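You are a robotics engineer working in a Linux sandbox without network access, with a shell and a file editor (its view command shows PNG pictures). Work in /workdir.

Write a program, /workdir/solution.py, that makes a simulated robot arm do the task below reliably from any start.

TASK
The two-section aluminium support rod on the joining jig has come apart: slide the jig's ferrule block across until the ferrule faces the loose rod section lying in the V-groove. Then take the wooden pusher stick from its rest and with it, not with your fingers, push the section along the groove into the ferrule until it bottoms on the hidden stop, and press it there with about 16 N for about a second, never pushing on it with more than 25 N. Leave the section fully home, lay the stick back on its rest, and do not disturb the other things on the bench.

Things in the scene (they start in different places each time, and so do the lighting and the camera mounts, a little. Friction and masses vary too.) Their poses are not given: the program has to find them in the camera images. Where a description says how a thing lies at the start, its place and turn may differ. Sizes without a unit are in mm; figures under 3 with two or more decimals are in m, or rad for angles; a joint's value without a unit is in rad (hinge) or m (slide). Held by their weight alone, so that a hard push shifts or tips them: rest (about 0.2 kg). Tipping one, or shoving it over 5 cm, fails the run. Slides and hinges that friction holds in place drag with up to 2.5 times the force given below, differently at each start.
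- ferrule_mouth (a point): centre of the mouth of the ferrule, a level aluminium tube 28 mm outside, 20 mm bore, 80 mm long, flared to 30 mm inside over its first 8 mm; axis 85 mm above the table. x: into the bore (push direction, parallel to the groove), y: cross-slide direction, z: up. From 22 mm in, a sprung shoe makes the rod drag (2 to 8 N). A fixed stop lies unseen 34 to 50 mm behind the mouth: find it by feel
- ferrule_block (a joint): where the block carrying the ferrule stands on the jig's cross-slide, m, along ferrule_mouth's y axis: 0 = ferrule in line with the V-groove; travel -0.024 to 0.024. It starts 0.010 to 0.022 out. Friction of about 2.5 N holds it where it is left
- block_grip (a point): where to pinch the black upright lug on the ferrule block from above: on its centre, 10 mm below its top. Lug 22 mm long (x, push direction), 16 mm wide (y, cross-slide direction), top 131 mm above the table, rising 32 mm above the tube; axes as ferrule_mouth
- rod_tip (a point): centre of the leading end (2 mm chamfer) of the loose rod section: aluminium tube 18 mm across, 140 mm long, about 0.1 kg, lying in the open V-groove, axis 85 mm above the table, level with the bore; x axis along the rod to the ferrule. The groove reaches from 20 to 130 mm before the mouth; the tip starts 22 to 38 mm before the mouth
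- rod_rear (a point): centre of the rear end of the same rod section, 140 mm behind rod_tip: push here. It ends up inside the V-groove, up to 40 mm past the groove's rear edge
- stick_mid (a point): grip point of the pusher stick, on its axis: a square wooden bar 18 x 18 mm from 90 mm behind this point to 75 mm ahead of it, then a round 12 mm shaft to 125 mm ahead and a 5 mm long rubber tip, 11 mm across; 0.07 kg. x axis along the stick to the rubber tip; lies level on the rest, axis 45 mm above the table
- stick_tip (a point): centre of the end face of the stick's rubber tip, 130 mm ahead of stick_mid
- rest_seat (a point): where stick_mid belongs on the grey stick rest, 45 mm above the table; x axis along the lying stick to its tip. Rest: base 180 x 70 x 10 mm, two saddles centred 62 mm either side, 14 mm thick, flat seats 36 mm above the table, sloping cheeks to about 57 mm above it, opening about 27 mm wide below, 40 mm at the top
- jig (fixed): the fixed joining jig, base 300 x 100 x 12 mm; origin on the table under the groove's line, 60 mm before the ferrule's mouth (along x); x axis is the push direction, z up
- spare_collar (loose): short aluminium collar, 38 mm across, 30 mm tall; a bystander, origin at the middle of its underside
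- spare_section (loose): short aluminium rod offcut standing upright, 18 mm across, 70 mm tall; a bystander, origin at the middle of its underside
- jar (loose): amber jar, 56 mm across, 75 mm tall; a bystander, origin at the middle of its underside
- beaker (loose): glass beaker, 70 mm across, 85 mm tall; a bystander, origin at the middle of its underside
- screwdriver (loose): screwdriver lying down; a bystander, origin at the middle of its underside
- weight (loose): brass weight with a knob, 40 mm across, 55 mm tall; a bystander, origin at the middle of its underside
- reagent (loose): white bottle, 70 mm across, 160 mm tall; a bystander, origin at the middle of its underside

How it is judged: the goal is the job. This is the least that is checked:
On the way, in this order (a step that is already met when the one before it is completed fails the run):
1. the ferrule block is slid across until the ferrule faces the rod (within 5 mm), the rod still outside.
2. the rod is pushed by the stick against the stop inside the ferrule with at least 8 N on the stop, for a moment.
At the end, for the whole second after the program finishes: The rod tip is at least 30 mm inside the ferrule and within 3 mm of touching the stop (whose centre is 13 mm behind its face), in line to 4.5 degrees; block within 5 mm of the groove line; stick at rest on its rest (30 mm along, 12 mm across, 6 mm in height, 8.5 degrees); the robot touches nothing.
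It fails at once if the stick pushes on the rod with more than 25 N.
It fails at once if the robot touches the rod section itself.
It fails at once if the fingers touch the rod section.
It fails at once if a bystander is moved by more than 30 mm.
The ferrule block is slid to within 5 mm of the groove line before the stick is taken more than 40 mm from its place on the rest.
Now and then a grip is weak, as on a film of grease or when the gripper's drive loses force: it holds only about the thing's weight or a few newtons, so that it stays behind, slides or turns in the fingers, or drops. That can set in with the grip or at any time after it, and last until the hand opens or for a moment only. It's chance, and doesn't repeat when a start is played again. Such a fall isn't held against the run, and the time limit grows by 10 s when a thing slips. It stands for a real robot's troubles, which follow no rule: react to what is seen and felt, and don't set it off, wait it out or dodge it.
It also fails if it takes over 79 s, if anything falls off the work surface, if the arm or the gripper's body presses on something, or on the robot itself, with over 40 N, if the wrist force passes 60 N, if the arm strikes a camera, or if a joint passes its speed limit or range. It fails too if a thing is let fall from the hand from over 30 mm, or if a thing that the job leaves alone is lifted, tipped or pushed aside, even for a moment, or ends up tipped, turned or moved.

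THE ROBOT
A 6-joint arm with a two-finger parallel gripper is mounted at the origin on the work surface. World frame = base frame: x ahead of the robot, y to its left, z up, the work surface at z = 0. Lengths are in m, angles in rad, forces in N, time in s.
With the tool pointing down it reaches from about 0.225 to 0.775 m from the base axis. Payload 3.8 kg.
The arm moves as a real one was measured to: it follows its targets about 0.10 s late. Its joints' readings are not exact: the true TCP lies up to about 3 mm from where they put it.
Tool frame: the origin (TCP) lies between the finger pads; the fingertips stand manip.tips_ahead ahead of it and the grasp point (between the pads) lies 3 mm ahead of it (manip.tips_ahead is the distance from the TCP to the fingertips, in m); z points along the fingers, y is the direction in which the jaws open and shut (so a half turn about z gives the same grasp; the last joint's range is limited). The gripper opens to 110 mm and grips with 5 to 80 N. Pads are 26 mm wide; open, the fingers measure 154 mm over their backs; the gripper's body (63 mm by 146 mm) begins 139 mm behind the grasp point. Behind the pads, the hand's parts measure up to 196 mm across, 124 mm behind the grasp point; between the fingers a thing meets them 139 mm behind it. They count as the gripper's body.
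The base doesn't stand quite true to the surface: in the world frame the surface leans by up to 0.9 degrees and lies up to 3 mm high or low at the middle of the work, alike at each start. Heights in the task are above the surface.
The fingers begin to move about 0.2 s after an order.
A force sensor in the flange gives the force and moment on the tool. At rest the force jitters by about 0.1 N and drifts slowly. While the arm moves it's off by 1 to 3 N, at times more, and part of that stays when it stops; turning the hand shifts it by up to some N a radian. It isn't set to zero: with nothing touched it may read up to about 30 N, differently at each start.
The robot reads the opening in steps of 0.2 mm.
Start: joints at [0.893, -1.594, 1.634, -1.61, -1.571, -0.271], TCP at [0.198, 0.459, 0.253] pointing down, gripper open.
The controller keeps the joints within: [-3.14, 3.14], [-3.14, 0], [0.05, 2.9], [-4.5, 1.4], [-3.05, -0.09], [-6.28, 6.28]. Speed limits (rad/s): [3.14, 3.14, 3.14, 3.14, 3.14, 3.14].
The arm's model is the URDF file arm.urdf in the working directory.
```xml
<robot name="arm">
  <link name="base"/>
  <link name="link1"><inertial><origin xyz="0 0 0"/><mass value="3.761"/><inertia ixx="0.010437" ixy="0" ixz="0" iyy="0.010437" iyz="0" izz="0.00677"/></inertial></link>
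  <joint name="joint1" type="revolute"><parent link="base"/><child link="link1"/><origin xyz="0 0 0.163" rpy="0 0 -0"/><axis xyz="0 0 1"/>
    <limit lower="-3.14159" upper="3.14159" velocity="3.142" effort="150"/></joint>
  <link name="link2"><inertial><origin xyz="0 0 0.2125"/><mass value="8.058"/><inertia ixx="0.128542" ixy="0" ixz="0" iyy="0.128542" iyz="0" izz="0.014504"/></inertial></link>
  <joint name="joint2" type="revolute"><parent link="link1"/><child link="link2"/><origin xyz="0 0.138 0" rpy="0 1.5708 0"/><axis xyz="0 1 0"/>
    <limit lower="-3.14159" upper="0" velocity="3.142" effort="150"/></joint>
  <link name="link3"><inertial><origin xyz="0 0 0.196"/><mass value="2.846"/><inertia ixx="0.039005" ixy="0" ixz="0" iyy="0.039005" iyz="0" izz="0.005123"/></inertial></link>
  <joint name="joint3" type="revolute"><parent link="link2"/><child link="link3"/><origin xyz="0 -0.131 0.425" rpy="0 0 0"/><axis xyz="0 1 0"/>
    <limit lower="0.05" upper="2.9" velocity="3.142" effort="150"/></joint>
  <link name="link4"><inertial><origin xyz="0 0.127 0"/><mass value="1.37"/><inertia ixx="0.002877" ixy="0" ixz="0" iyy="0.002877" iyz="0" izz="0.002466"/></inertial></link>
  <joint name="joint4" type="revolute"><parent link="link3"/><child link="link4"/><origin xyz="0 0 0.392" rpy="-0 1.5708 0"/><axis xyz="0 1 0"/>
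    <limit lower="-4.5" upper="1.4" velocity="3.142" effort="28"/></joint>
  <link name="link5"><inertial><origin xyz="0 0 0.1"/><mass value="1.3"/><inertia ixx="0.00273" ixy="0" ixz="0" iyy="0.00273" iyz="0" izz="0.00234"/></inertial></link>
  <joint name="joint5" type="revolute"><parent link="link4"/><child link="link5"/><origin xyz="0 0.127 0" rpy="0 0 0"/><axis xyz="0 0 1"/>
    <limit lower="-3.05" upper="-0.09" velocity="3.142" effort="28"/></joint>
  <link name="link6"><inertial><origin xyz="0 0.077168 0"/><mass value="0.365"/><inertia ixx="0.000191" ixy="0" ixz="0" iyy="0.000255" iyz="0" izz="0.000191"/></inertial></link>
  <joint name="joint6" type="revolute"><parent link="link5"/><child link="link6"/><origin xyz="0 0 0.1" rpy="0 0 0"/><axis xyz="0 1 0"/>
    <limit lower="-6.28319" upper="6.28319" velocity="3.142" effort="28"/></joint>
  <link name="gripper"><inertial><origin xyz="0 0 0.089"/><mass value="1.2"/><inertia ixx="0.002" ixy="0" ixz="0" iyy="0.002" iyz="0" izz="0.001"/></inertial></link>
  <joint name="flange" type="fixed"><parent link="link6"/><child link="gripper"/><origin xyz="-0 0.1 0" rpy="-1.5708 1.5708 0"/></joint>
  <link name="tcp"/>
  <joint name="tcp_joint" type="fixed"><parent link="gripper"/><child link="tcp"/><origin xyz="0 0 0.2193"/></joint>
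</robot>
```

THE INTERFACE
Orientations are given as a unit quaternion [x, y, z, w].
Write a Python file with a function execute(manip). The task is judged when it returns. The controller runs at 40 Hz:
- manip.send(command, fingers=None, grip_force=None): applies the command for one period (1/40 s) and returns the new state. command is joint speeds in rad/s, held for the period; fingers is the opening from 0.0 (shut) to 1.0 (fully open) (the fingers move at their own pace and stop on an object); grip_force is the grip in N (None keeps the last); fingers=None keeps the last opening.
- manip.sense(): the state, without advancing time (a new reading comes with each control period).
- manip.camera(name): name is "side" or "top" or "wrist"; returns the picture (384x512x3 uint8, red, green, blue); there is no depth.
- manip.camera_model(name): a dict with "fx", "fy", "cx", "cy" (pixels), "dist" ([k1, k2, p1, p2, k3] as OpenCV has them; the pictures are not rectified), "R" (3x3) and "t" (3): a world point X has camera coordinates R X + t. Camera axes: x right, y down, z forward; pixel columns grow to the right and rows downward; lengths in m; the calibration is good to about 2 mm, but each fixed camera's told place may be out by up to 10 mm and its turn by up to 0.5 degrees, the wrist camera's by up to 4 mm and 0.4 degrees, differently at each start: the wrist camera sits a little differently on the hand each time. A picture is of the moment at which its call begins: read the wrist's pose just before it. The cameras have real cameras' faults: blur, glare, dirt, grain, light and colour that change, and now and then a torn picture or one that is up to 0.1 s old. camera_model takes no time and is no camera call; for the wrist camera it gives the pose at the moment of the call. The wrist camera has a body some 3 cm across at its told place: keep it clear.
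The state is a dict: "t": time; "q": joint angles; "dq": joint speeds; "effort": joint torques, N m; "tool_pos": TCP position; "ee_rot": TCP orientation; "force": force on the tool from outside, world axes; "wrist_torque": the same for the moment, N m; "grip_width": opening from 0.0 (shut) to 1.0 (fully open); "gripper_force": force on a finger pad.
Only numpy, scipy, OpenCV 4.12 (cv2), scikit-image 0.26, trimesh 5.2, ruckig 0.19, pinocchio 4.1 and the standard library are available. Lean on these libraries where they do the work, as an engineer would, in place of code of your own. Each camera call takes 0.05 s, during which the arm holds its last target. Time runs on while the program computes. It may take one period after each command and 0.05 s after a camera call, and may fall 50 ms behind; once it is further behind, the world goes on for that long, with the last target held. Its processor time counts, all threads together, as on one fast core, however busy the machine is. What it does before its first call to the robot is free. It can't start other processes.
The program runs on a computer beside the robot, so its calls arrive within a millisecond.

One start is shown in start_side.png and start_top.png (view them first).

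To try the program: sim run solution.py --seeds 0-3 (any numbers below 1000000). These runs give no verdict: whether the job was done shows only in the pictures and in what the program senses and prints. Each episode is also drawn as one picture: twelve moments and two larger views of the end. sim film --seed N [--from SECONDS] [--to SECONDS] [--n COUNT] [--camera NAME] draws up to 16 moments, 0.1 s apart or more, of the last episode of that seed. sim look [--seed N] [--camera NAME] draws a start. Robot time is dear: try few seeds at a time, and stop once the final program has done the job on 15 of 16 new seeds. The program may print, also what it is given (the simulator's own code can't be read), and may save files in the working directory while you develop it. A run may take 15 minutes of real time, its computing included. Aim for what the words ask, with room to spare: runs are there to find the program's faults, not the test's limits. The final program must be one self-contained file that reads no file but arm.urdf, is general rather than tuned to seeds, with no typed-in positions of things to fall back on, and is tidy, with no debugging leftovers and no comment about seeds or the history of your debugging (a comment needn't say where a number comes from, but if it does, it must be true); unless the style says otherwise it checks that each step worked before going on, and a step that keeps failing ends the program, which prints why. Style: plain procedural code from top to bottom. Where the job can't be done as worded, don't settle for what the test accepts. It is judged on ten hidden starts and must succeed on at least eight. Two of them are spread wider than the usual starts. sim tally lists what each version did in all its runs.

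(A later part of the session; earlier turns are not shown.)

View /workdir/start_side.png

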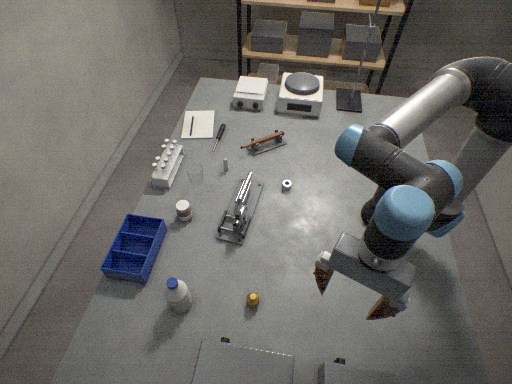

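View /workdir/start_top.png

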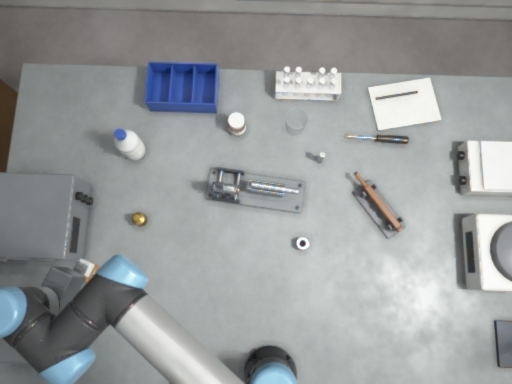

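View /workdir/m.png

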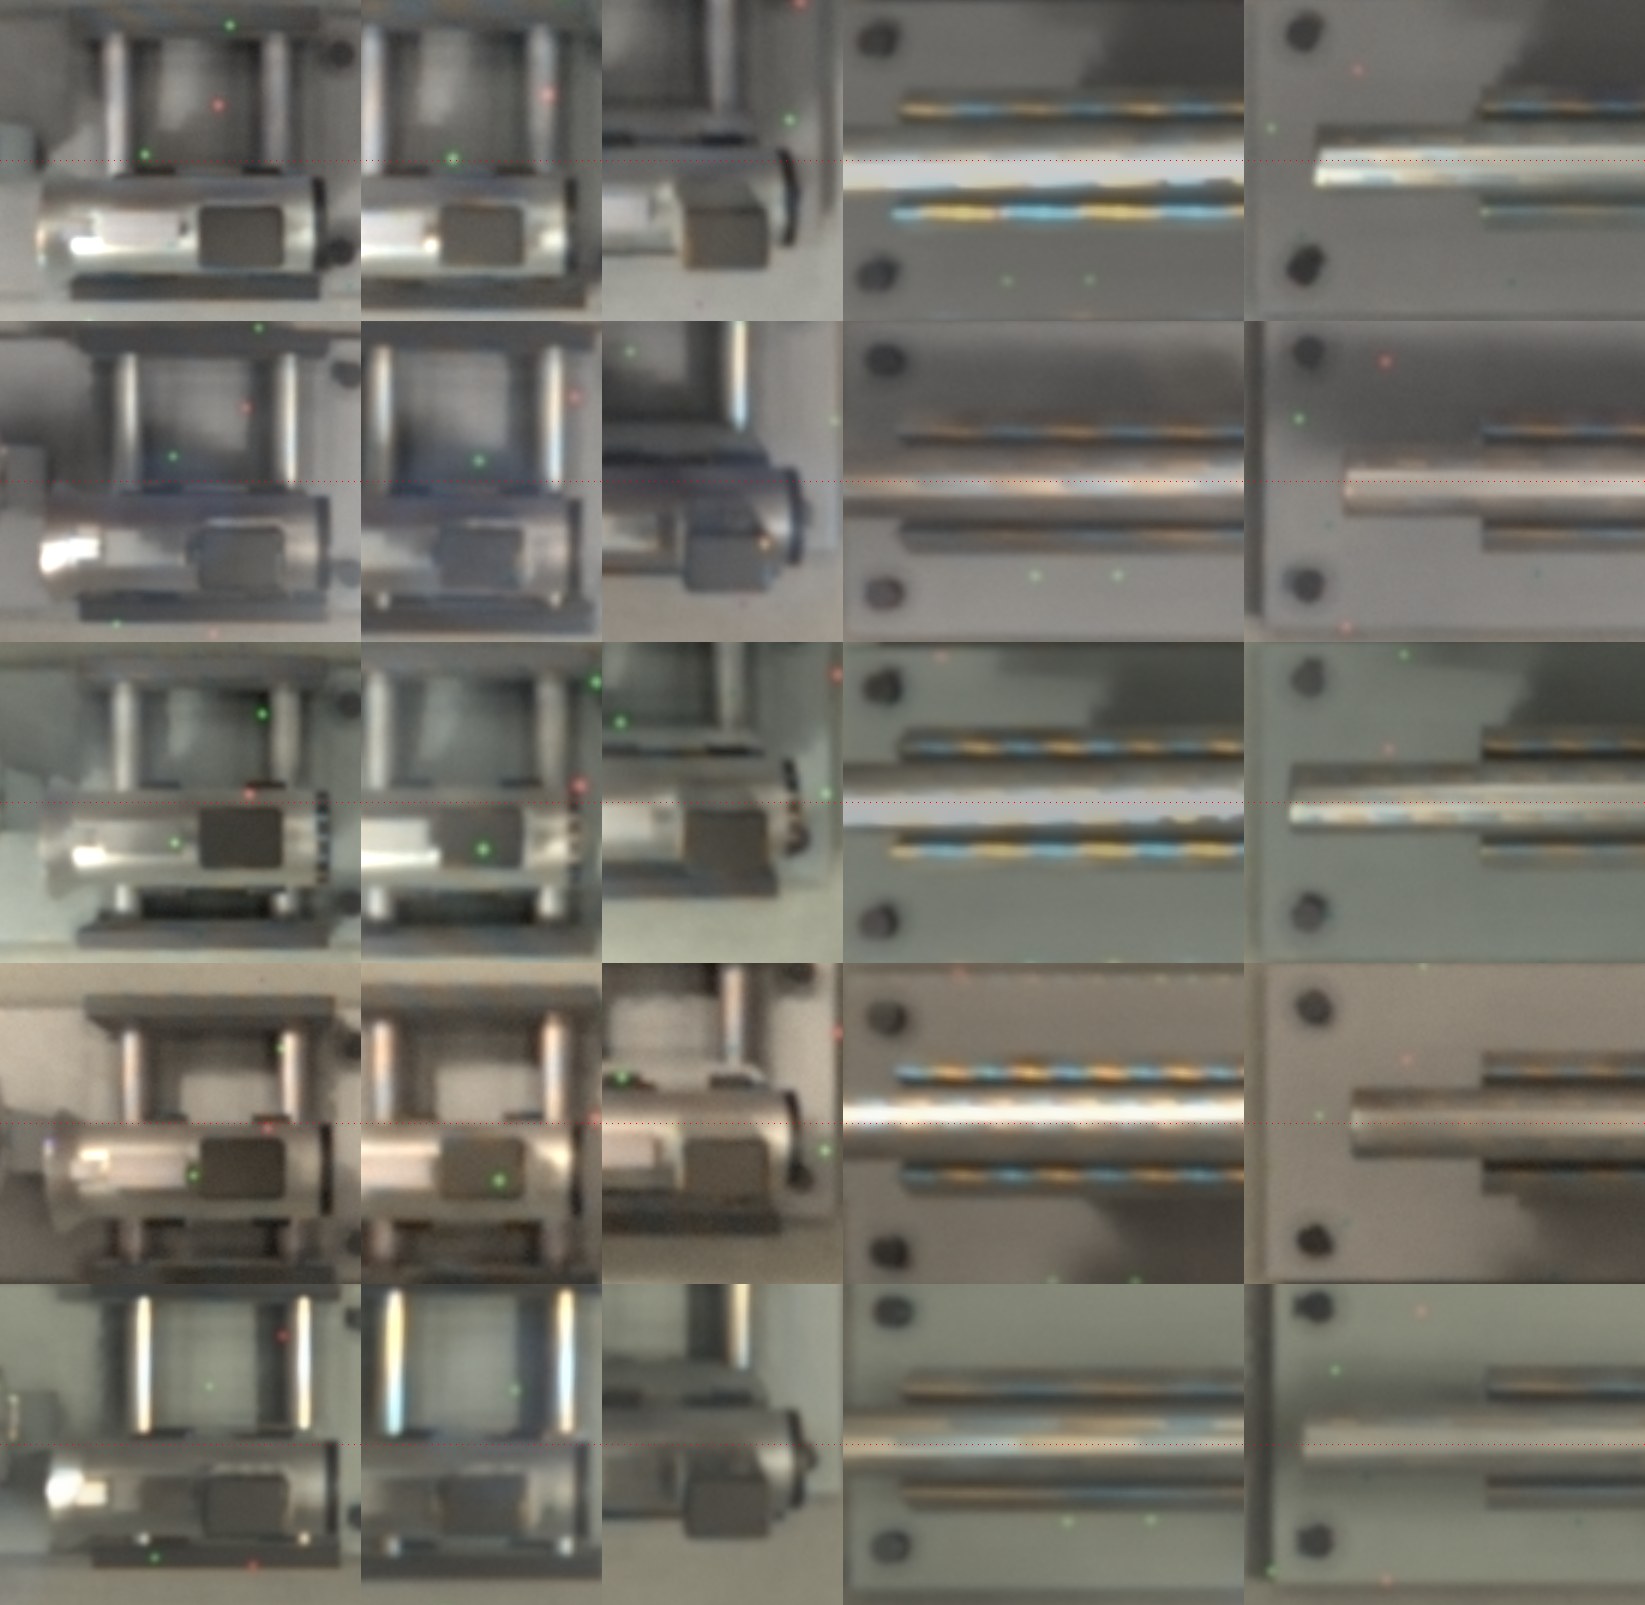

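```bash
cd /workdir; cat > solution.py <<'E'
"""Join the two-section support rod: line up the ferrule, push the rod home with the stick, put the stick back.

Poses are 4x4 matrices, lengths are in m. The jig's frame lies on the table under the middle of its base plate
with x along the push; the stick's frame is at stick_mid with x towards the rubber tip.
"""
from types import SimpleNamespace

import cv2
import numpy as np
import pinocchio as pin
from scipy.optimize import least_squares

cv2.setNumThreads(1)
MODEL = pin.buildModelFromUrdf("arm.urdf")
DATA = MODEL.createData()
TCP = MODEL.getFrameId("tcp")
DT = 1 / 40
MAX_JOINT_SPEED = 2.4
FULL_OPENING = 0.110

# The jig, in its own frame.
SCREWS = np.array([[x, y, 0.015] for x in (0.135, -0.135) for y in (0.036, -0.036)])
AXIS_Z = 0.085
LIP_Y, LIP_Z = 0.013, 0.083
MOUTH_X = 0.045
LUG_X, LUG_TOP = 0.100, 0.131
ROD_LENGTH = 0.140
DEPTH_START, DEPTH_MIN, DEPTH_MAX = -0.038, 0.034, 0.050   # of the rod's tip behind the mouth

# The stick, in its own frame.
BAR_REAR, BAR_FRONT, SHAFT_FRONT, STICK_TIP = -0.090, 0.075, 0.125, 0.130
BAR_HALF, SHAFT_RADIUS = 0.009, 0.006
SEAT_Z = 0.045

# How the job is done.
OPENING = 0.042
LUG_GRIP, STICK_GRIP = 25, 60
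STICK_BITE = 0.016      # how far the fingertips reach past the stick's axis
CARRY_Z = 0.125
PRESS_FORCE = 16.5
TRIES = 4

# The hand pointing down with its camera towards +x of the frame that it works in.
HAND_DOWN = np.diag([-1.0, 1.0, -1.0, 1.0])


# ---------------------------------------------------------------- geometry

def pose(position=(0, 0, 0), turn=(0, 0, 0)):
    T = np.eye(4)
    T[:3, :3] = pin.exp3(np.array(turn, float))
    T[:3, 3] = position
    return T


def shift(x=0.0, y=0.0, z=0.0, yaw=0.0):
    return pose((x, y, z), (0, 0, yaw))


def inv(T):
    return np.linalg.inv(T)


def apply(T, points):
    return points @ T[:3, :3].T + T[:3, 3]


def heading(T):
    return np.arctan2(T[1, 0], T[0, 0])


def levelled(T):
    return shift(*T[:3, 3], yaw=heading(T))


def at_height(T, z):
    return shift(z=z - T[2, 3]) @ T


# ---------------------------------------------------------------- arm

def forward(q):
    pin.framesForwardKinematics(MODEL, DATA, q)
    return DATA.oMf[TCP].homogeneous.copy()


def solve_joints(T, q):
    for _ in range(15):
        now = forward(q)
        error = np.r_[T[:3, 3] - now[:3, 3], pin.log3(T[:3, :3] @ now[:3, :3].T)]
        if np.abs(error).max() < 1e-6:
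            return q
        J = pin.computeFrameJacobian(MODEL, DATA, q, TCP, pin.LOCAL_WORLD_ALIGNED)
        q = q + np.linalg.solve(J.T @ J + 1e-8 * np.eye(6), J.T @ error)
    raise RuntimeError(f"cannot reach {T[:3, 3].round(3)}")


def step(robot, T=None):
    """Take the hand's target to T (or hold it) for one control period."""
    speed = np.zeros(6) if T is None else (solve_joints(T, robot.q) - robot.q) / DT
    speed /= max(1.0, np.abs(speed).max() / MAX_JOINT_SPEED)
    q = robot.q + speed * DT
    if (q < MODEL.lowerPositionLimit + 0.03).any() or (q > MODEL.upperPositionLimit - 0.03).any():
        raise RuntimeError("a joint would leave its range")
    robot.q = q
    robot.state = robot.manip.send(speed)


def wait(robot, seconds):
    """Hold still; returns the mean force over the last few periods."""
    forces = []
    for _ in range(max(1, round(seconds / DT))):
        step(robot)
        forces.append(robot.state["force"])
    return np.mean(forces[-4:], axis=0)


def move(robot, goal, speed=0.3, stop=None):
    """Move the hand smoothly along a straight line; returns False if stop() cut the move short."""
    start = forward(robot.q)
    travel = goal[:3, 3] - start[:3, 3]
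    turn = pin.log3(goal[:3, :3] @ start[:3, :3].T)
    length, angle = np.linalg.norm(travel), np.linalg.norm(turn)
    duration = max(length / speed, np.sqrt(length / 0.25), angle / 1.15, np.sqrt(angle / 1.2), 0.2)
    for u in np.linspace(0, 1, int(duration / DT) + 2)[1:]:
        u = u ** 3 * (10 - 15 * u + 6 * u * u)
        step(robot, shift(*(start[:3, 3] + u * travel)) @ pose(turn=u * turn) @ shift(*-start[:3, 3]) @ start)
        if stop is not None and stop():
            return False
    return True


def move_gently(robot, goal, speed=0.05, limit=7.0):
    """Move, giving way if the hand meets something; returns whether the goal was reached."""
    zero = wait(robot, 0.2)
    reached = move(robot, goal, speed, lambda: np.linalg.norm(robot.state["force"] - zero) > limit)
    if not reached:
        move(robot, forward(robot.state["q"]))
    return reached


def width(robot):
    return robot.state["grip_width"] * FULL_OPENING


def order_fingers(robot, opening, force=None):
    robot.state = robot.manip.send(np.zeros(6), fingers=opening / FULL_OPENING, grip_force=force)


def set_fingers(robot, opening, force=None):
    """Open or close the fingers and wait until they stand still."""
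    order_fingers(robot, opening, force)
    wait(robot, 0.3)
    for _ in range(15):
        before = width(robot)
        wait(robot, 0.1)
        if abs(width(robot) - before) < 0.0005:
            return


# ---------------------------------------------------------------- pictures

def take_view(robot, name="wrist", frames=3):
    """A picture with its camera model. The median of three frames removes a torn one and some grain."""
    model = robot.manip.camera_model(name)
    told = np.eye(4)
    told[:3, :3], told[:3, 3] = model["R"], model["t"]
    pictures = [robot.manip.camera(name) for _ in range(frames)]
    if frames == 3:
        a, b, c = pictures
        pictures = [np.maximum(np.minimum(a, b), np.minimum(np.maximum(a, b), c))]
    picture = pictures[0].astype(np.float32)
    view = SimpleNamespace(
        picture=picture, told=told, world=told, hand=forward(robot.manip.sense()["q"]),
        K=np.array([[model["fx"], 0, model["cx"]], [0, model["fy"], model["cy"]], [0, 0, 1]]),
        grey=np.log(cv2.cvtColor(picture, cv2.COLOR_RGB2GRAY) + 4), wood=woodiness(picture),
        clear=np.ones(picture.shape[:2], np.float32))
    if name == "wrist":
        view.world = robot.mount @ told
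        mask_fingers(robot, view)
    return view


def look_from(robot, hand):
    move(robot, hand)
    wait(robot, 0.25)
    return take_view(robot)


def woodiness(picture):
    """How much redder than the grey bench each pixel is, whatever the exposure and the light's colour."""
    white = np.median(picture[:240:8, ::8].reshape(-1, 3), axis=0) + 1
    return cv2.GaussianBlur(picture @ (np.array([1, -0.5, -0.5]) / white).astype(np.float32), (0, 0), 0.8)


def mask_fingers(robot, view):
    tip = robot.manip.tips_ahead + 0.003
    inner = width(robot) / 2 - 0.002
    for side in (1, -1):
        corners = np.array([[x, side * (inner + y), z] for x in (-0.017, 0.017)
                            for y, z in ((0, tip), (0.008, tip), (0, -0.11), (0.05, -0.11))])
        outline = cv2.convexHull(project(view, view.hand, corners).astype(np.int32))
        cv2.fillConvexPoly(view.clear, outline, 0.0)


def project(view, frame, points):
    seen = apply(view.world @ frame, points) @ view.K.T
    return seen[..., :2] / seen[..., 2:]


def sample(image, pixels):
    return cv2.remap(image, pixels.astype(np.float32), None, cv2.INTER_LINEAR)


def overhead(view, image, frame, cell, nx, ny):
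    """The image as it falls on the frame's xy plane, reaching nx and ny cells either side of the origin."""
    plane = np.array([[cell, 0, -nx * cell], [0, cell, -ny * cell], [0, 0, 0], [0, 0, 1]])
    return cv2.warpPerspective(image, view.K @ (view.world @ frame)[:3] @ plane, (2 * nx + 1, 2 * ny + 1),
                               flags=cv2.INTER_LINEAR | cv2.WARP_INVERSE_MAP, borderMode=cv2.BORDER_REPLICATE)


def box_means(image, cell, margin):
    """A function that gives, for each origin at least `margin` cells inside the image, its mean over a box (mm)."""
    total = cv2.integral(image, sdepth=cv2.CV_32F)
    rows, columns = image.shape[0] - 2 * margin, image.shape[1] - 2 * margin

    def mean(x0, x1, y0, y1):
        x0, x1, y0, y1 = (round(mm / 1000 / cell) + margin + end for mm, end in ((x0, 0), (x1, 1), (y0, 0), (y1, 1)))
        a, b, c, d = (total[y:y + rows, x:x + columns] for y in (y0, y1) for x in (x0, x1))
        return (a - b - c + d) / ((x1 - x0) * (y1 - y0))
    return mean


def peak(values):
    """The fractional index of the highest value, or None if it lies at an end."""
    i = int(np.argmax(values))
    if i in (0, len(values) - 1):
        return None
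    a, b, c = values[i - 1:i + 2]
    return i + 0.5 * (a - c) / (a - 2 * b + c - 1e-12)


def best_places(score_map, centre, yaws, cell):
    """For each yaw about the centre, the place where score_map(frame) is highest; as (score, pose), best first."""
    places = []
    for yaw in yaws:
        frame = centre @ shift(yaw=yaw)
        scores = score_map(frame)
        _, score, _, (i, j) = cv2.minMaxLoc(scores)
        places.append((score, frame @ shift((i - scores.shape[1] // 2) * cell, (j - scores.shape[0] // 2) * cell)))
    return sorted(places, key=lambda place: -place[0])


def search_bench(view, score_map, cell):
    """The most likely places within the arm's reach, in a picture from the top camera."""
    def within_reach(frame):
        scores = score_map(frame)
        base = apply(inv(frame), np.zeros(3)) / cell + len(scores) // 2
        j, i = np.ogrid[:len(scores), :len(scores)]
        square = ((i - base[0]) * cell) ** 2 + ((j - base[1]) * cell) ** 2
        return np.where((square > 0.2 ** 2) & (square < 0.8 ** 2), scores, np.float32(-9))

    camera = inv(view.world)
    centre = camera[:3, 3] - camera[:3, 2] * camera[2, 3] / camera[2, 2]
    distinct = []
    for _, place in best_places(within_reach, shift(*centre), np.radians(np.arange(0, 360, 6)), cell):
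        if all(np.linalg.norm((place - other)[:3, 3]) > 0.06 or place[:3, 0] @ other[:3, 0] < 0 for other in distinct):
            distinct.append(place)
    return distinct


# ---------------------------------------------------------------- seeing the jig

def spot_jig(view):
    """Rough poses of the jig, best first: its edges, dark cheeks and bright rod must all be there."""
    cell, reach, margin = 0.004, 175, 40
    grey = cv2.GaussianBlur(view.grey, (0, 0), 0.6)
    noise = 4 * float(np.median(cv2.Sobel(grey, -1, 1, 0) ** 2 + cv2.Sobel(grey, -1, 0, 1) ** 2)) + 1e-6
    detail = grey - cv2.GaussianBlur(grey, (0, 0), 10)
    detail = np.tanh(detail / np.sqrt(cv2.GaussianBlur(detail ** 2, (0, 0), 15) + 4 * np.median(detail ** 2) + 1e-6))

    def lengthwise(frame):
        image = overhead(view, grey, frame, cell, reach, reach)
        gx, gy = cv2.Sobel(image, -1, 1, 0) ** 2, cv2.Sobel(image, -1, 0, 1) ** 2
        return box_means((gy - gx) / (gx + gy + noise), cell, margin)

    def score_map(frame):
        plate, groove = lengthwise(frame @ shift(z=0.012)), lengthwise(frame @ shift(z=0.08))
        shade = box_means(overhead(view, detail, frame @ shift(z=0.06), cell, reach, reach), cell, margin)
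        parts = [plate(-140, 140, 46, 54), plate(-140, 140, -54, -46), -plate(-152, -146, -44, 44),
                 -plate(28, 60, -40, 40), groove(-110, 15, -10, 10), -shade(60, 110, 32, 48),
                 -shade(60, 110, -48, -32), shade(-115, 15, -6, 6) - shade(-115, 15, -40, 40)]
        return np.prod(np.clip(parts, 0, 0.5) + 0.08, axis=0)

    return search_bench(view, score_map, cell)


def screw_map(view, frame, nx, ny):
    """Response to dark spots the size of a screw head, in 1 mm cells."""
    image = overhead(view, view.grey, frame, 0.001, nx, ny)
    return cv2.GaussianBlur(image, (0, 0), 5.5) - cv2.GaussianBlur(image, (0, 0), 3)


def match_screws(view, rough):
    """The pose near `rough` at which all four screw heads are seen, or None."""
    def score_map(frame):
        spots = cv2.dilate(screw_map(view, frame @ shift(z=SCREWS[0, 2]), 195, 95), np.ones((3, 3)))
        mean = box_means(spots, 0.001, 0)
        del mean
        corners = [spots[95 + y - 45:95 + y + 46, 195 + x - 45:195 + x + 46]
                   for x, y in np.round(SCREWS[:, :2] * 1000).astype(int)]
        return np.prod(np.clip(corners, 0.002, 0.2), axis=0) ** 0.25

    score, jig = best_places(score_map, rough, np.radians(np.arange(-12, 12.1, 1)), 0.001)[0]
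    return jig if score > 0.06 else None


def visible(view, frame, points):
    pixels = project(view, frame, np.array(points))
    inside = ((pixels > 3) & (pixels < np.array(view.clear.shape[::-1]) - 4)).all()
    return inside and sample(view.clear, pixels[None]).min() > 0.99


def jig_marks(view, jig, reach):
    """Landmarks found within `reach` mm of where they are expected: (model point, pixel, direction measured)."""
    marks = []
    for screw in SCREWS:
        if not visible(view, jig, screw + 0.009 * np.array([[1, 1, 0], [1, -1, 0], [-1, 1, 0], [-1, -1, 0]])):
            continue
        spots = screw_map(view, jig @ shift(*screw), 30, 30)[30 - reach:31 + reach, 30 - reach:31 + reach]
        _, strength, _, (i, j) = cv2.minMaxLoc(spots)
        x, y = peak(spots[j]), peak(spots[:, i])
        if strength > 0.04 and x is not None and y is not None:
            pixel = project(view, jig, screw + np.array([x - reach, y - reach, 0]) / 1000)
            marks += [(screw, pixel, direction) for direction in np.eye(2)]
    if reach > 4:
        return marks
    for x in (-0.065, -0.030, 0.005):
        centre = np.array([x, 0, LIP_Z])
        if (abs(inv(view.world @ jig)[1, 3]) > 0.03
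                or not visible(view, jig, centre + 0.017 * np.array([[1, 1, 0], [1, -1, 0], [-1, 1, 0], [-1, -1, 0]]))):
            continue
        profile = overhead(view, view.grey, jig @ shift(*centre), 0.0005, 30, 46).mean(axis=1)
        ridge = 2 * profile[4:-4] - profile[:-8] - profile[8:]
        left, right = (42 + round(side * LIP_Y / 0.0005) for side in (1, -1))
        y = peak(ridge[left - 6:left + 7] + ridge[right - 6:right + 7])
        if y is not None:
            pixel = project(view, jig, centre + [0, (y - 6) * 0.0005, 0])
            across = project(view, jig, centre + [0, y * 0.0005 + 0.001, 0]) - pixel
            marks.append((centre, pixel, across / np.linalg.norm(across)))
    return marks


def fit_jig(robot, views, jig):
    """Fit the jig's pose and the wrist camera's mounting error together to the landmarks in all views."""
    spread = np.array([0.0025, 0.0025, 0.002, 0.004, 0.004, 0.015, 0.02, 0.02, 0.005, 0.008, 0.008, 0.1])
    start = at_height(levelled(jig), 0)
    x = np.zeros(12)

    def unpack(x):
        robot.mount = pose(x[:3], x[3:6])
        for view in views:
            view.world = robot.mount @ view.told
        return start @ pose(x[6:9], x[9:])

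    def residuals(x):
        frame = unpack(x)
        misses = [((project(view, frame, points) - pixels) * directions).sum(axis=1)
                  for view, points, pixels, directions in seen]
        return np.r_[np.concatenate(misses) / 0.4, x / spread]

    for reach in (10, 4, 3):
        marks = [jig_marks(view, jig, reach) for view in views]
        seen = [(view, *map(np.array, zip(*found))) for view, found in zip(views, marks) if found]
        if len(seen) < 2:
            raise RuntimeError("the jig's landmarks cannot be seen")
        result = least_squares(residuals, x, loss="soft_l1", x_scale=spread, ftol=1e-4)
        x = result.x
        jig = unpack(x)
    if (np.abs(result.fun[:-12]) < 3).sum() < 16:
        raise RuntimeError("the views of the jig do not agree")
    return jig


def block_offset(views, jig):
    """Where the ferrule block stands on its slide: the lug's top is an even, dark rectangle on the bright tube."""
    cell, travel = 0.0005, 56
    scores = 0
    for view in views:
        top = overhead(view, view.grey, jig @ shift(LUG_X, 0, LUG_TOP), cell, 34, travel + 34)
        mean, square = box_means(top, cell, 30), box_means((top - top.mean()) ** 2, cell, 30)
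        sides = [mean(-9, 9, 8.5, 10) - mean(-9, 9, 6, 7.5), mean(-9, 9, -10, -8.5) - mean(-9, 9, -7.5, -6),
                 mean(11.5, 13.5, -7, 7) - mean(8.5, 10.5, -7, 7), mean(-13.5, -11.5, -7, 7) - mean(-10.5, -8.5, -7, 7)]
        mottle = np.sqrt(np.maximum(square(-9, 9, -6, 6) - (mean(-9, 9, -6, 6) - top.mean()) ** 2, 0))
        scores = scores + (np.log(np.clip(sides, 0, 0.4) + 0.03).mean(axis=0) - 0.5 * np.log(mottle + 0.05)).max(axis=1)
    index = peak(scores)
    if index is None:
        raise RuntimeError("the lug of the ferrule block cannot be seen")
    return (index - len(scores) // 2) * cell


# ---------------------------------------------------------------- seeing the stick

def stick_scorer(view, height, cell, reach):
    """A score map for a wooden shape like the stick with nothing wooden around it."""
    wood = np.clip(view.wood / np.exp(view.grey - np.median(view.grey[::4, ::4])), 0, 0.3) * view.clear
    margin = round(0.15 / cell)

    def score_map(frame):
        mean = box_means(overhead(view, wood, at_height(frame, height), cell, reach + margin, reach + margin), cell, margin)
        return 3 * mean(-88, 72, -8, 8) + mean(76, 124, -4, 4) - 4 * mean(-112, 148, -24, 24)
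    return score_map


def stick_outline(view, stick):
    """Points on the outline of the stick's wood as the view sees it, their outward directions, and which are ends."""
    camera = inv(view.world @ stick)[:3, 3]
    up = np.array([0, camera[1], camera[2]]) / np.hypot(camera[1], camera[2])
    points, outward = [], []
    for side in (1, -1):
        edge = BAR_HALF if side * camera[1] < BAR_HALF else -BAR_HALF
        across = side * np.array([0, up[2], -up[1]])
        for x in np.arange(BAR_REAR + 0.016, BAR_FRONT - 0.003, 0.006):
            points.append([x, side * BAR_HALF, edge])
            outward.append(across)
        for x in np.arange(BAR_FRONT + 0.008, SHAFT_FRONT - 0.002, 0.004):
            points.append([x, 0, 0] + SHAFT_RADIUS * across)
            outward.append(across)
    sides = len(points)
    for y in (-0.002, -0.001, 0.001, 0.002):
        points += [[SHAFT_FRONT, y, 0] + SHAFT_RADIUS * up, [BAR_REAR, 2 * y, BAR_HALF],
                   [BAR_FRONT, np.sign(y) * 0.007 + y / 2, BAR_HALF]]
        outward += [[1, 0, 0], [-1, 0, 0], [1, 0, 0]]
    return np.array(points), np.array(outward), np.arange(len(points)) >= sides


def stick_edges(view, stick, reach):
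    """Where the wood really ends, within `reach` pixels of each unhidden point of the outline."""
    points, outward, ends = stick_outline(view, stick)
    pixels = project(view, stick, points)
    normals = project(view, stick, points + 0.001 * outward) - pixels
    normals /= np.linalg.norm(normals, axis=1, keepdims=True)
    steps = np.arange(-2 * reach - 2, 2 * reach + 3)
    lines = pixels[:, None] + steps[:, None] * normals[:, None]
    wood, clear = sample(view.wood, lines), sample(view.clear, lines)
    fall = (wood[:, :-2] - wood[:, 2:]) * (np.minimum(clear[:, :-2], clear[:, 2:]) > 0.99)
    fall[~ends[:, None] & (np.abs(steps[1:-1]) > reach)] = 0
    unhidden = clear[:, 2 * reach:2 * reach + 5].min(axis=1) > 0.99
    offsets = [peak(row) if seen and row.max() > 0.04 else None for row, seen in zip(fall, unhidden)]
    found = np.array([offset is not None for offset in offsets])
    offsets = np.array([offset + steps[1] for offset in offsets if offset is not None])
    return points[found], pixels[found] + offsets[:, None] * normals[found], normals[found], unhidden.sum()


def fit_stick(views, start, spread, reaches):
    """Fit the stick to its outline. `spread` is how far off `start` may be: x, y, z, pitch, yaw.

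    Returns the pose and the share of the outline that agrees with it.
    """
    def unpack(x):
        return start @ pose(x[:3], (0, x[3], x[4]))

    def residuals(x):
        stick = unpack(x)
        misses = [((project(view, stick, points) - pixels) * normals).sum(axis=1)
                  for view, (points, pixels, normals, _) in zip(views, edges)]
        return np.r_[np.concatenate(misses) / 0.6, x / spread]

    x = np.zeros(5)
    for reach in reaches:
        edges = [stick_edges(view, unpack(x), reach) for view in views]
        if sum(len(points) for points, *_ in edges) < 15:
            return start, 0.0
        result = least_squares(residuals, x, loss="soft_l1", x_scale=spread, ftol=1e-3, max_nfev=15)
        x = result.x
    return unpack(x), (np.abs(result.fun[:-5]) < 2.5).sum() / sum(expected for *_, expected in edges)


def match_stick(view, rough, height):
    """The stick's approximate pose in one wrist view, trying it both ways round; None if it is not there."""
    centre = at_height(levelled(rough), height)
    _, near = best_places(stick_scorer(view, height, 0.002, 25), centre, np.radians(np.arange(-20, 21, 2)), 0.002)[0]
    turned = near @ shift(BAR_REAR + SHAFT_FRONT, yaw=np.pi)
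    spread = np.array([0.02, 0.01, 0.02, 0.1, 0.05])
    stick, share = max((fit_stick([view], start, spread, (14, 8, 3)) for start in (near, turned)), key=lambda fit: fit[1])
    return stick if share > 0.6 else None
E
cat > dev/off.py <<'E'
import sys,pickle,time; sys.path.insert(0,'.')
from solution import *
import solution
np.set_printoptions(precision=2,suppress=True,linewidth=200)
class M:
    tips_ahead=.022
    def load(s,c,ims,st): s.c,s.i,s.s=c,list(ims),st
    def camera_model(s,n): return s.c
    def camera(s,n): return s.i.pop(0)
    def sense(s): return s.s
def mk(r,c,ims,st,name='wrist'):
    r.manip.load(c,ims,st); r.state=st; return take_view(r,name,len(ims))
def desc(T): return f'{T[:3,3]*1000} yaw {np.degrees(heading(T)):.2f} xz {np.degrees(T[2,0]):.2f} n {np.degrees(T[:2,2])}'
def draw(v,S):
    im=np.clip(v.picture[...,::-1]*(.6+.4*v.clear[...,None])*130/v.picture.mean(),0,255).astype('u1'); im=cv2.resize(im,None,fx=2,fy=2,interpolation=cv2.INTER_CUBIC)
    for p in project(v,S,stick_outline(v,S)[0]): cv2.circle(im,tuple(int(round(a*2+.5)) for a in p),1,(0,255,0),-1)
    for p in stick_edges(v,S,3)[1]: cv2.circle(im,tuple(int(round(a*2+.5)) for a in p),1,(255,0,0),-1)
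    return im
if __name__=='__main__':
  ims=[]
  for k in range(5):
    o,j,s,top,tims=pickle.load(open(f'data/p2_{k}.pkl','rb')); r=SimpleNamespace(manip=M(),mount=np.eye(4))
    tv=mk(r,top,tims,o[0][2],'top'); t=time.time(); J=spot_jig(tv); t1=time.time(); S=search_bench(tv,stick_scorer(tv,.045,.004,135),.004); t2=time.time()
    print('---',k,desc(J[0]),desc(S[0]),t1-t,t2-t1,sep='\n')
    V=[mk(r,*x) for x in o[:4]]; t=time.time(); jig=match_screws(V[0],J[0]); t1=time.time()
    for n in (3,4):
        jig=fit_jig(r,V[:n],jig); print('jig',desc(jig),'mount',r.mount[:3,3]*1000,np.degrees(pin.log3(r.mount[:3,:3])))
    print(t1-t,time.time()-t1,'block',[round(block_offset([v],jig)*1000,1) for v in V[:3]])
    W=[mk(r,*x) for x in o[4:]]; t=time.time(); st=match_stick(W[0],S[0],.045); print(time.time()-t,desc(st))
    for vs in ([0,1],[2],[0,1,2]):
        t=time.time(); s2,sh=fit_stick([W[i] for i in vs],levelled(st),np.array([.01,.01,.01,.05,.05]),(6,3,3)); print(vs,desc(s2),sh,time.time()-t)
    ims.append(draw(W[2],s2)[:,380:640]); 
  ims.append(draw(W[0],s2)[:,300:])
  cv2.imwrite('m.png',np.hstack(ims))
E
python3 dev/off.py
```

View /workdir/m.png

```text
---
0
[507.94 127.81   0.  ] yaw 102.00 xz 0.00 n [0. 0.]
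[ 385.99 -267.97    0.  ] yaw 24.00 xz 0.00 n [0. 0.]
0.7739057540893555
0.1662461757659912
jig [501.37 135.81  -5.58] yaw 96.97 xz -0.32 n [-0.91  0.21] mount [-0.38 -0.67  0.53] [-0.26 -0.06 -0.  ]
jig [502.6  136.07  -5.99] yaw 98.02 xz -0.39 n [-0.67  0.29] mount [-1.27 -1.15  0.49] [-0.34 -0.05  1.1 ]
0.07185053825378418 0.09383797645568848 block [np.float32(19.1), np.float32(19.8), np.float32(18.9)]
0.04595208168029785 [ 384.7  -263.41   41.48] yaw 26.13 xz 0.50 n [-0.45 -0.22]
[0, 1] [ 384.56 -262.94   42.71] yaw 25.98 xz 0.87 n [-0.78 -0.38] 0.8273809523809523 0.014556646347045898
[2] [ 384.79 -262.68   42.5 ] yaw 26.02 xz 0.50 n [-0.45 -0.22] 1.0 0.010410785675048828
[0, 1, 2] [ 384.64 -262.82   42.75] yaw 25.99 xz 0.80 n [-0.72 -0.35] 0.873015873015873 0.019203662872314453
---
1
[640.   172.44   0.  ] yaw 102.00 xz 0.00 n [0. 0.]
[ 556.94 -441.96    0.  ] yaw 54.00 xz 0.00 n [0. 0.]
0.606013298034668
0.10749936103820801
jig [626.86 169.77  -4.73] yaw 96.54 xz -0.49 n [-0.43  0.45] mount [ 2.32 -2.99  0.28] [-0.18 -0.05 -0.03]
jig [628.39 169.78  -4.72] yaw 97.49 xz -0.39 n [-0.27  0.36] mount [ 1.3  -1.8   0.35] [-0.06 -0.04  0.93]
0.044293880462646484 0.0634450912475586 block [np.float32(19.1), np.float32(18.8), np.float32(18.7)]
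0.03000473976135254 [ 548.85 -443.63   44.83] yaw 55.46 xz 0.29 n [-0.16 -0.24]
[0, 1] [ 548.74 -443.28   45.3 ] yaw 55.30 xz 0.31 n [-0.17 -0.25] 0.7738095238095238 0.009120702743530273
[2] [ 549.   -443.24   44.42] yaw 55.37 xz -0.33 n [0.19 0.27] 1.0 0.0066890716552734375
[0, 1, 2] [ 548.87 -443.28   45.14] yaw 55.33 xz 0.19 n [-0.11 -0.16] 0.873015873015873 0.012161493301391602
---
2
[479.8   65.39   0.  ] yaw 84.00 xz 0.00 n [0. 0.]
[ 395.42 -435.26    0.  ] yaw 30.00 xz 0.00 n [0. 0.]
0.49014759063720703
0.14426851272583008
jig [486.76  71.29  -6.79] yaw 76.33 xz 0.11 n [-1.01  0.14] mount [0.86 1.04 0.87] [-0.35  0.18  0.2 ]
jig [487.76  71.28  -7.17] yaw 77.09 xz 0.13 n [-0.87  0.07] mount [0.2  0.6  0.82] [-0.43  0.2   0.99]
0.07259607315063477 0.10848093032836914 block [np.float32(10.5), np.float32(11.2), np.float32(10.8)]
0.04940938949584961 [ 402.65 -434.39   40.6 ] yaw 29.94 xz 0.60 n [-0.52 -0.3 ]
[0, 1] [ 402.52 -433.97   41.32] yaw 29.74 xz 0.55 n [-0.48 -0.27] 0.9404761904761905 0.01845550537109375
[2] [ 402.49 -433.77   41.68] yaw 29.66 xz 0.74 n [-0.64 -0.37] 1.0 0.012183189392089844
[0, 1, 2] [ 402.5  -433.86   41.39] yaw 29.69 xz 0.56 n [-0.48 -0.28] 0.9484126984126984 0.019429445266723633
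---
3
[575.08 170.28   0.  ] yaw 90.00 xz 0.00 n [0. 0.]
[ 481.56 -339.81    0.  ] yaw 54.00 xz 0.00 n [0. 0.]
0.6090042591094971
0.15177202224731445
jig [579.71 169.87  -5.8 ] yaw 85.71 xz -0.73 n [0.62 0.69] mount [-2.31  0.49  0.74] [-0.03 -0.24  0.28]
jig [580.33 169.87  -5.73] yaw 86.14 xz -0.61 n [0.69 0.57] mount [-2.73  0.9   0.8 ] [ 0.01 -0.23  0.71]
0.07013750076293945 0.10143733024597168 block [np.float32(11.4), np.float32(11.4), np.float32(11.2)]
0.048230886459350586 [ 489.51 -338.42   43.1 ] yaw 53.36 xz 0.40 n [-0.24 -0.32]
[0, 1] [ 489.08 -337.95   43.57] yaw 53.05 xz 0.29 n [-0.17 -0.23] 0.7865853658536586 0.015933752059936523
[2] [ 489.28 -337.75   43.08] yaw 53.00 xz -0.03 n [0.02 0.03] 0.9880952380952381 0.01053309440612793
[0, 1, 2] [ 489.15 -337.88   43.5 ] yaw 53.04 xz 0.29 n [-0.17 -0.23] 0.842741935483871 0.02363419532775879
---
4
[491.2  204.51   0.  ] yaw 84.00 xz 0.00 n [0. 0.]
[ 425.55 -399.63    0.  ] yaw 48.00 xz 0.00 n [0. 0.]
0.5673713684082031
0.1570136547088623
jig [474.55 204.04  -7.57] yaw 77.66 xz -0.75 n [-0.39  0.85] mount [0.55 1.69 1.  ] [-0.14  0.03  0.07]
jig [475.54 203.11  -7.79] yaw 78.63 xz -0.44 n [-0.31  0.51] mount [0.2  2.53 1.09] [-0.05 -0.    1.03]
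0.07819461822509766 0.1276845932006836 block [np.float32(16.8), np.float32(16.6), np.float32(17.0)]
0.05353116989135742 [ 416.09 -399.04   41.72] yaw 47.91 xz -0.34 n [0.23 0.25]
[0, 1] [ 416.04 -398.59   42.72] yaw 47.84 xz -0.06 n [0.04 0.05] 0.8392857142857143 0.017798662185668945
[2] [ 416.34 -398.32   42.1 ] yaw 47.85 xz -0.66 n [0.45 0.49] 1.0 0.01404714584350586
[0, 1, 2] [ 416.16 -398.49   42.63] yaw 47.84 xz -0.18 n [0.12 0.13] 0.8968253968253969 0.022517919540405273
```

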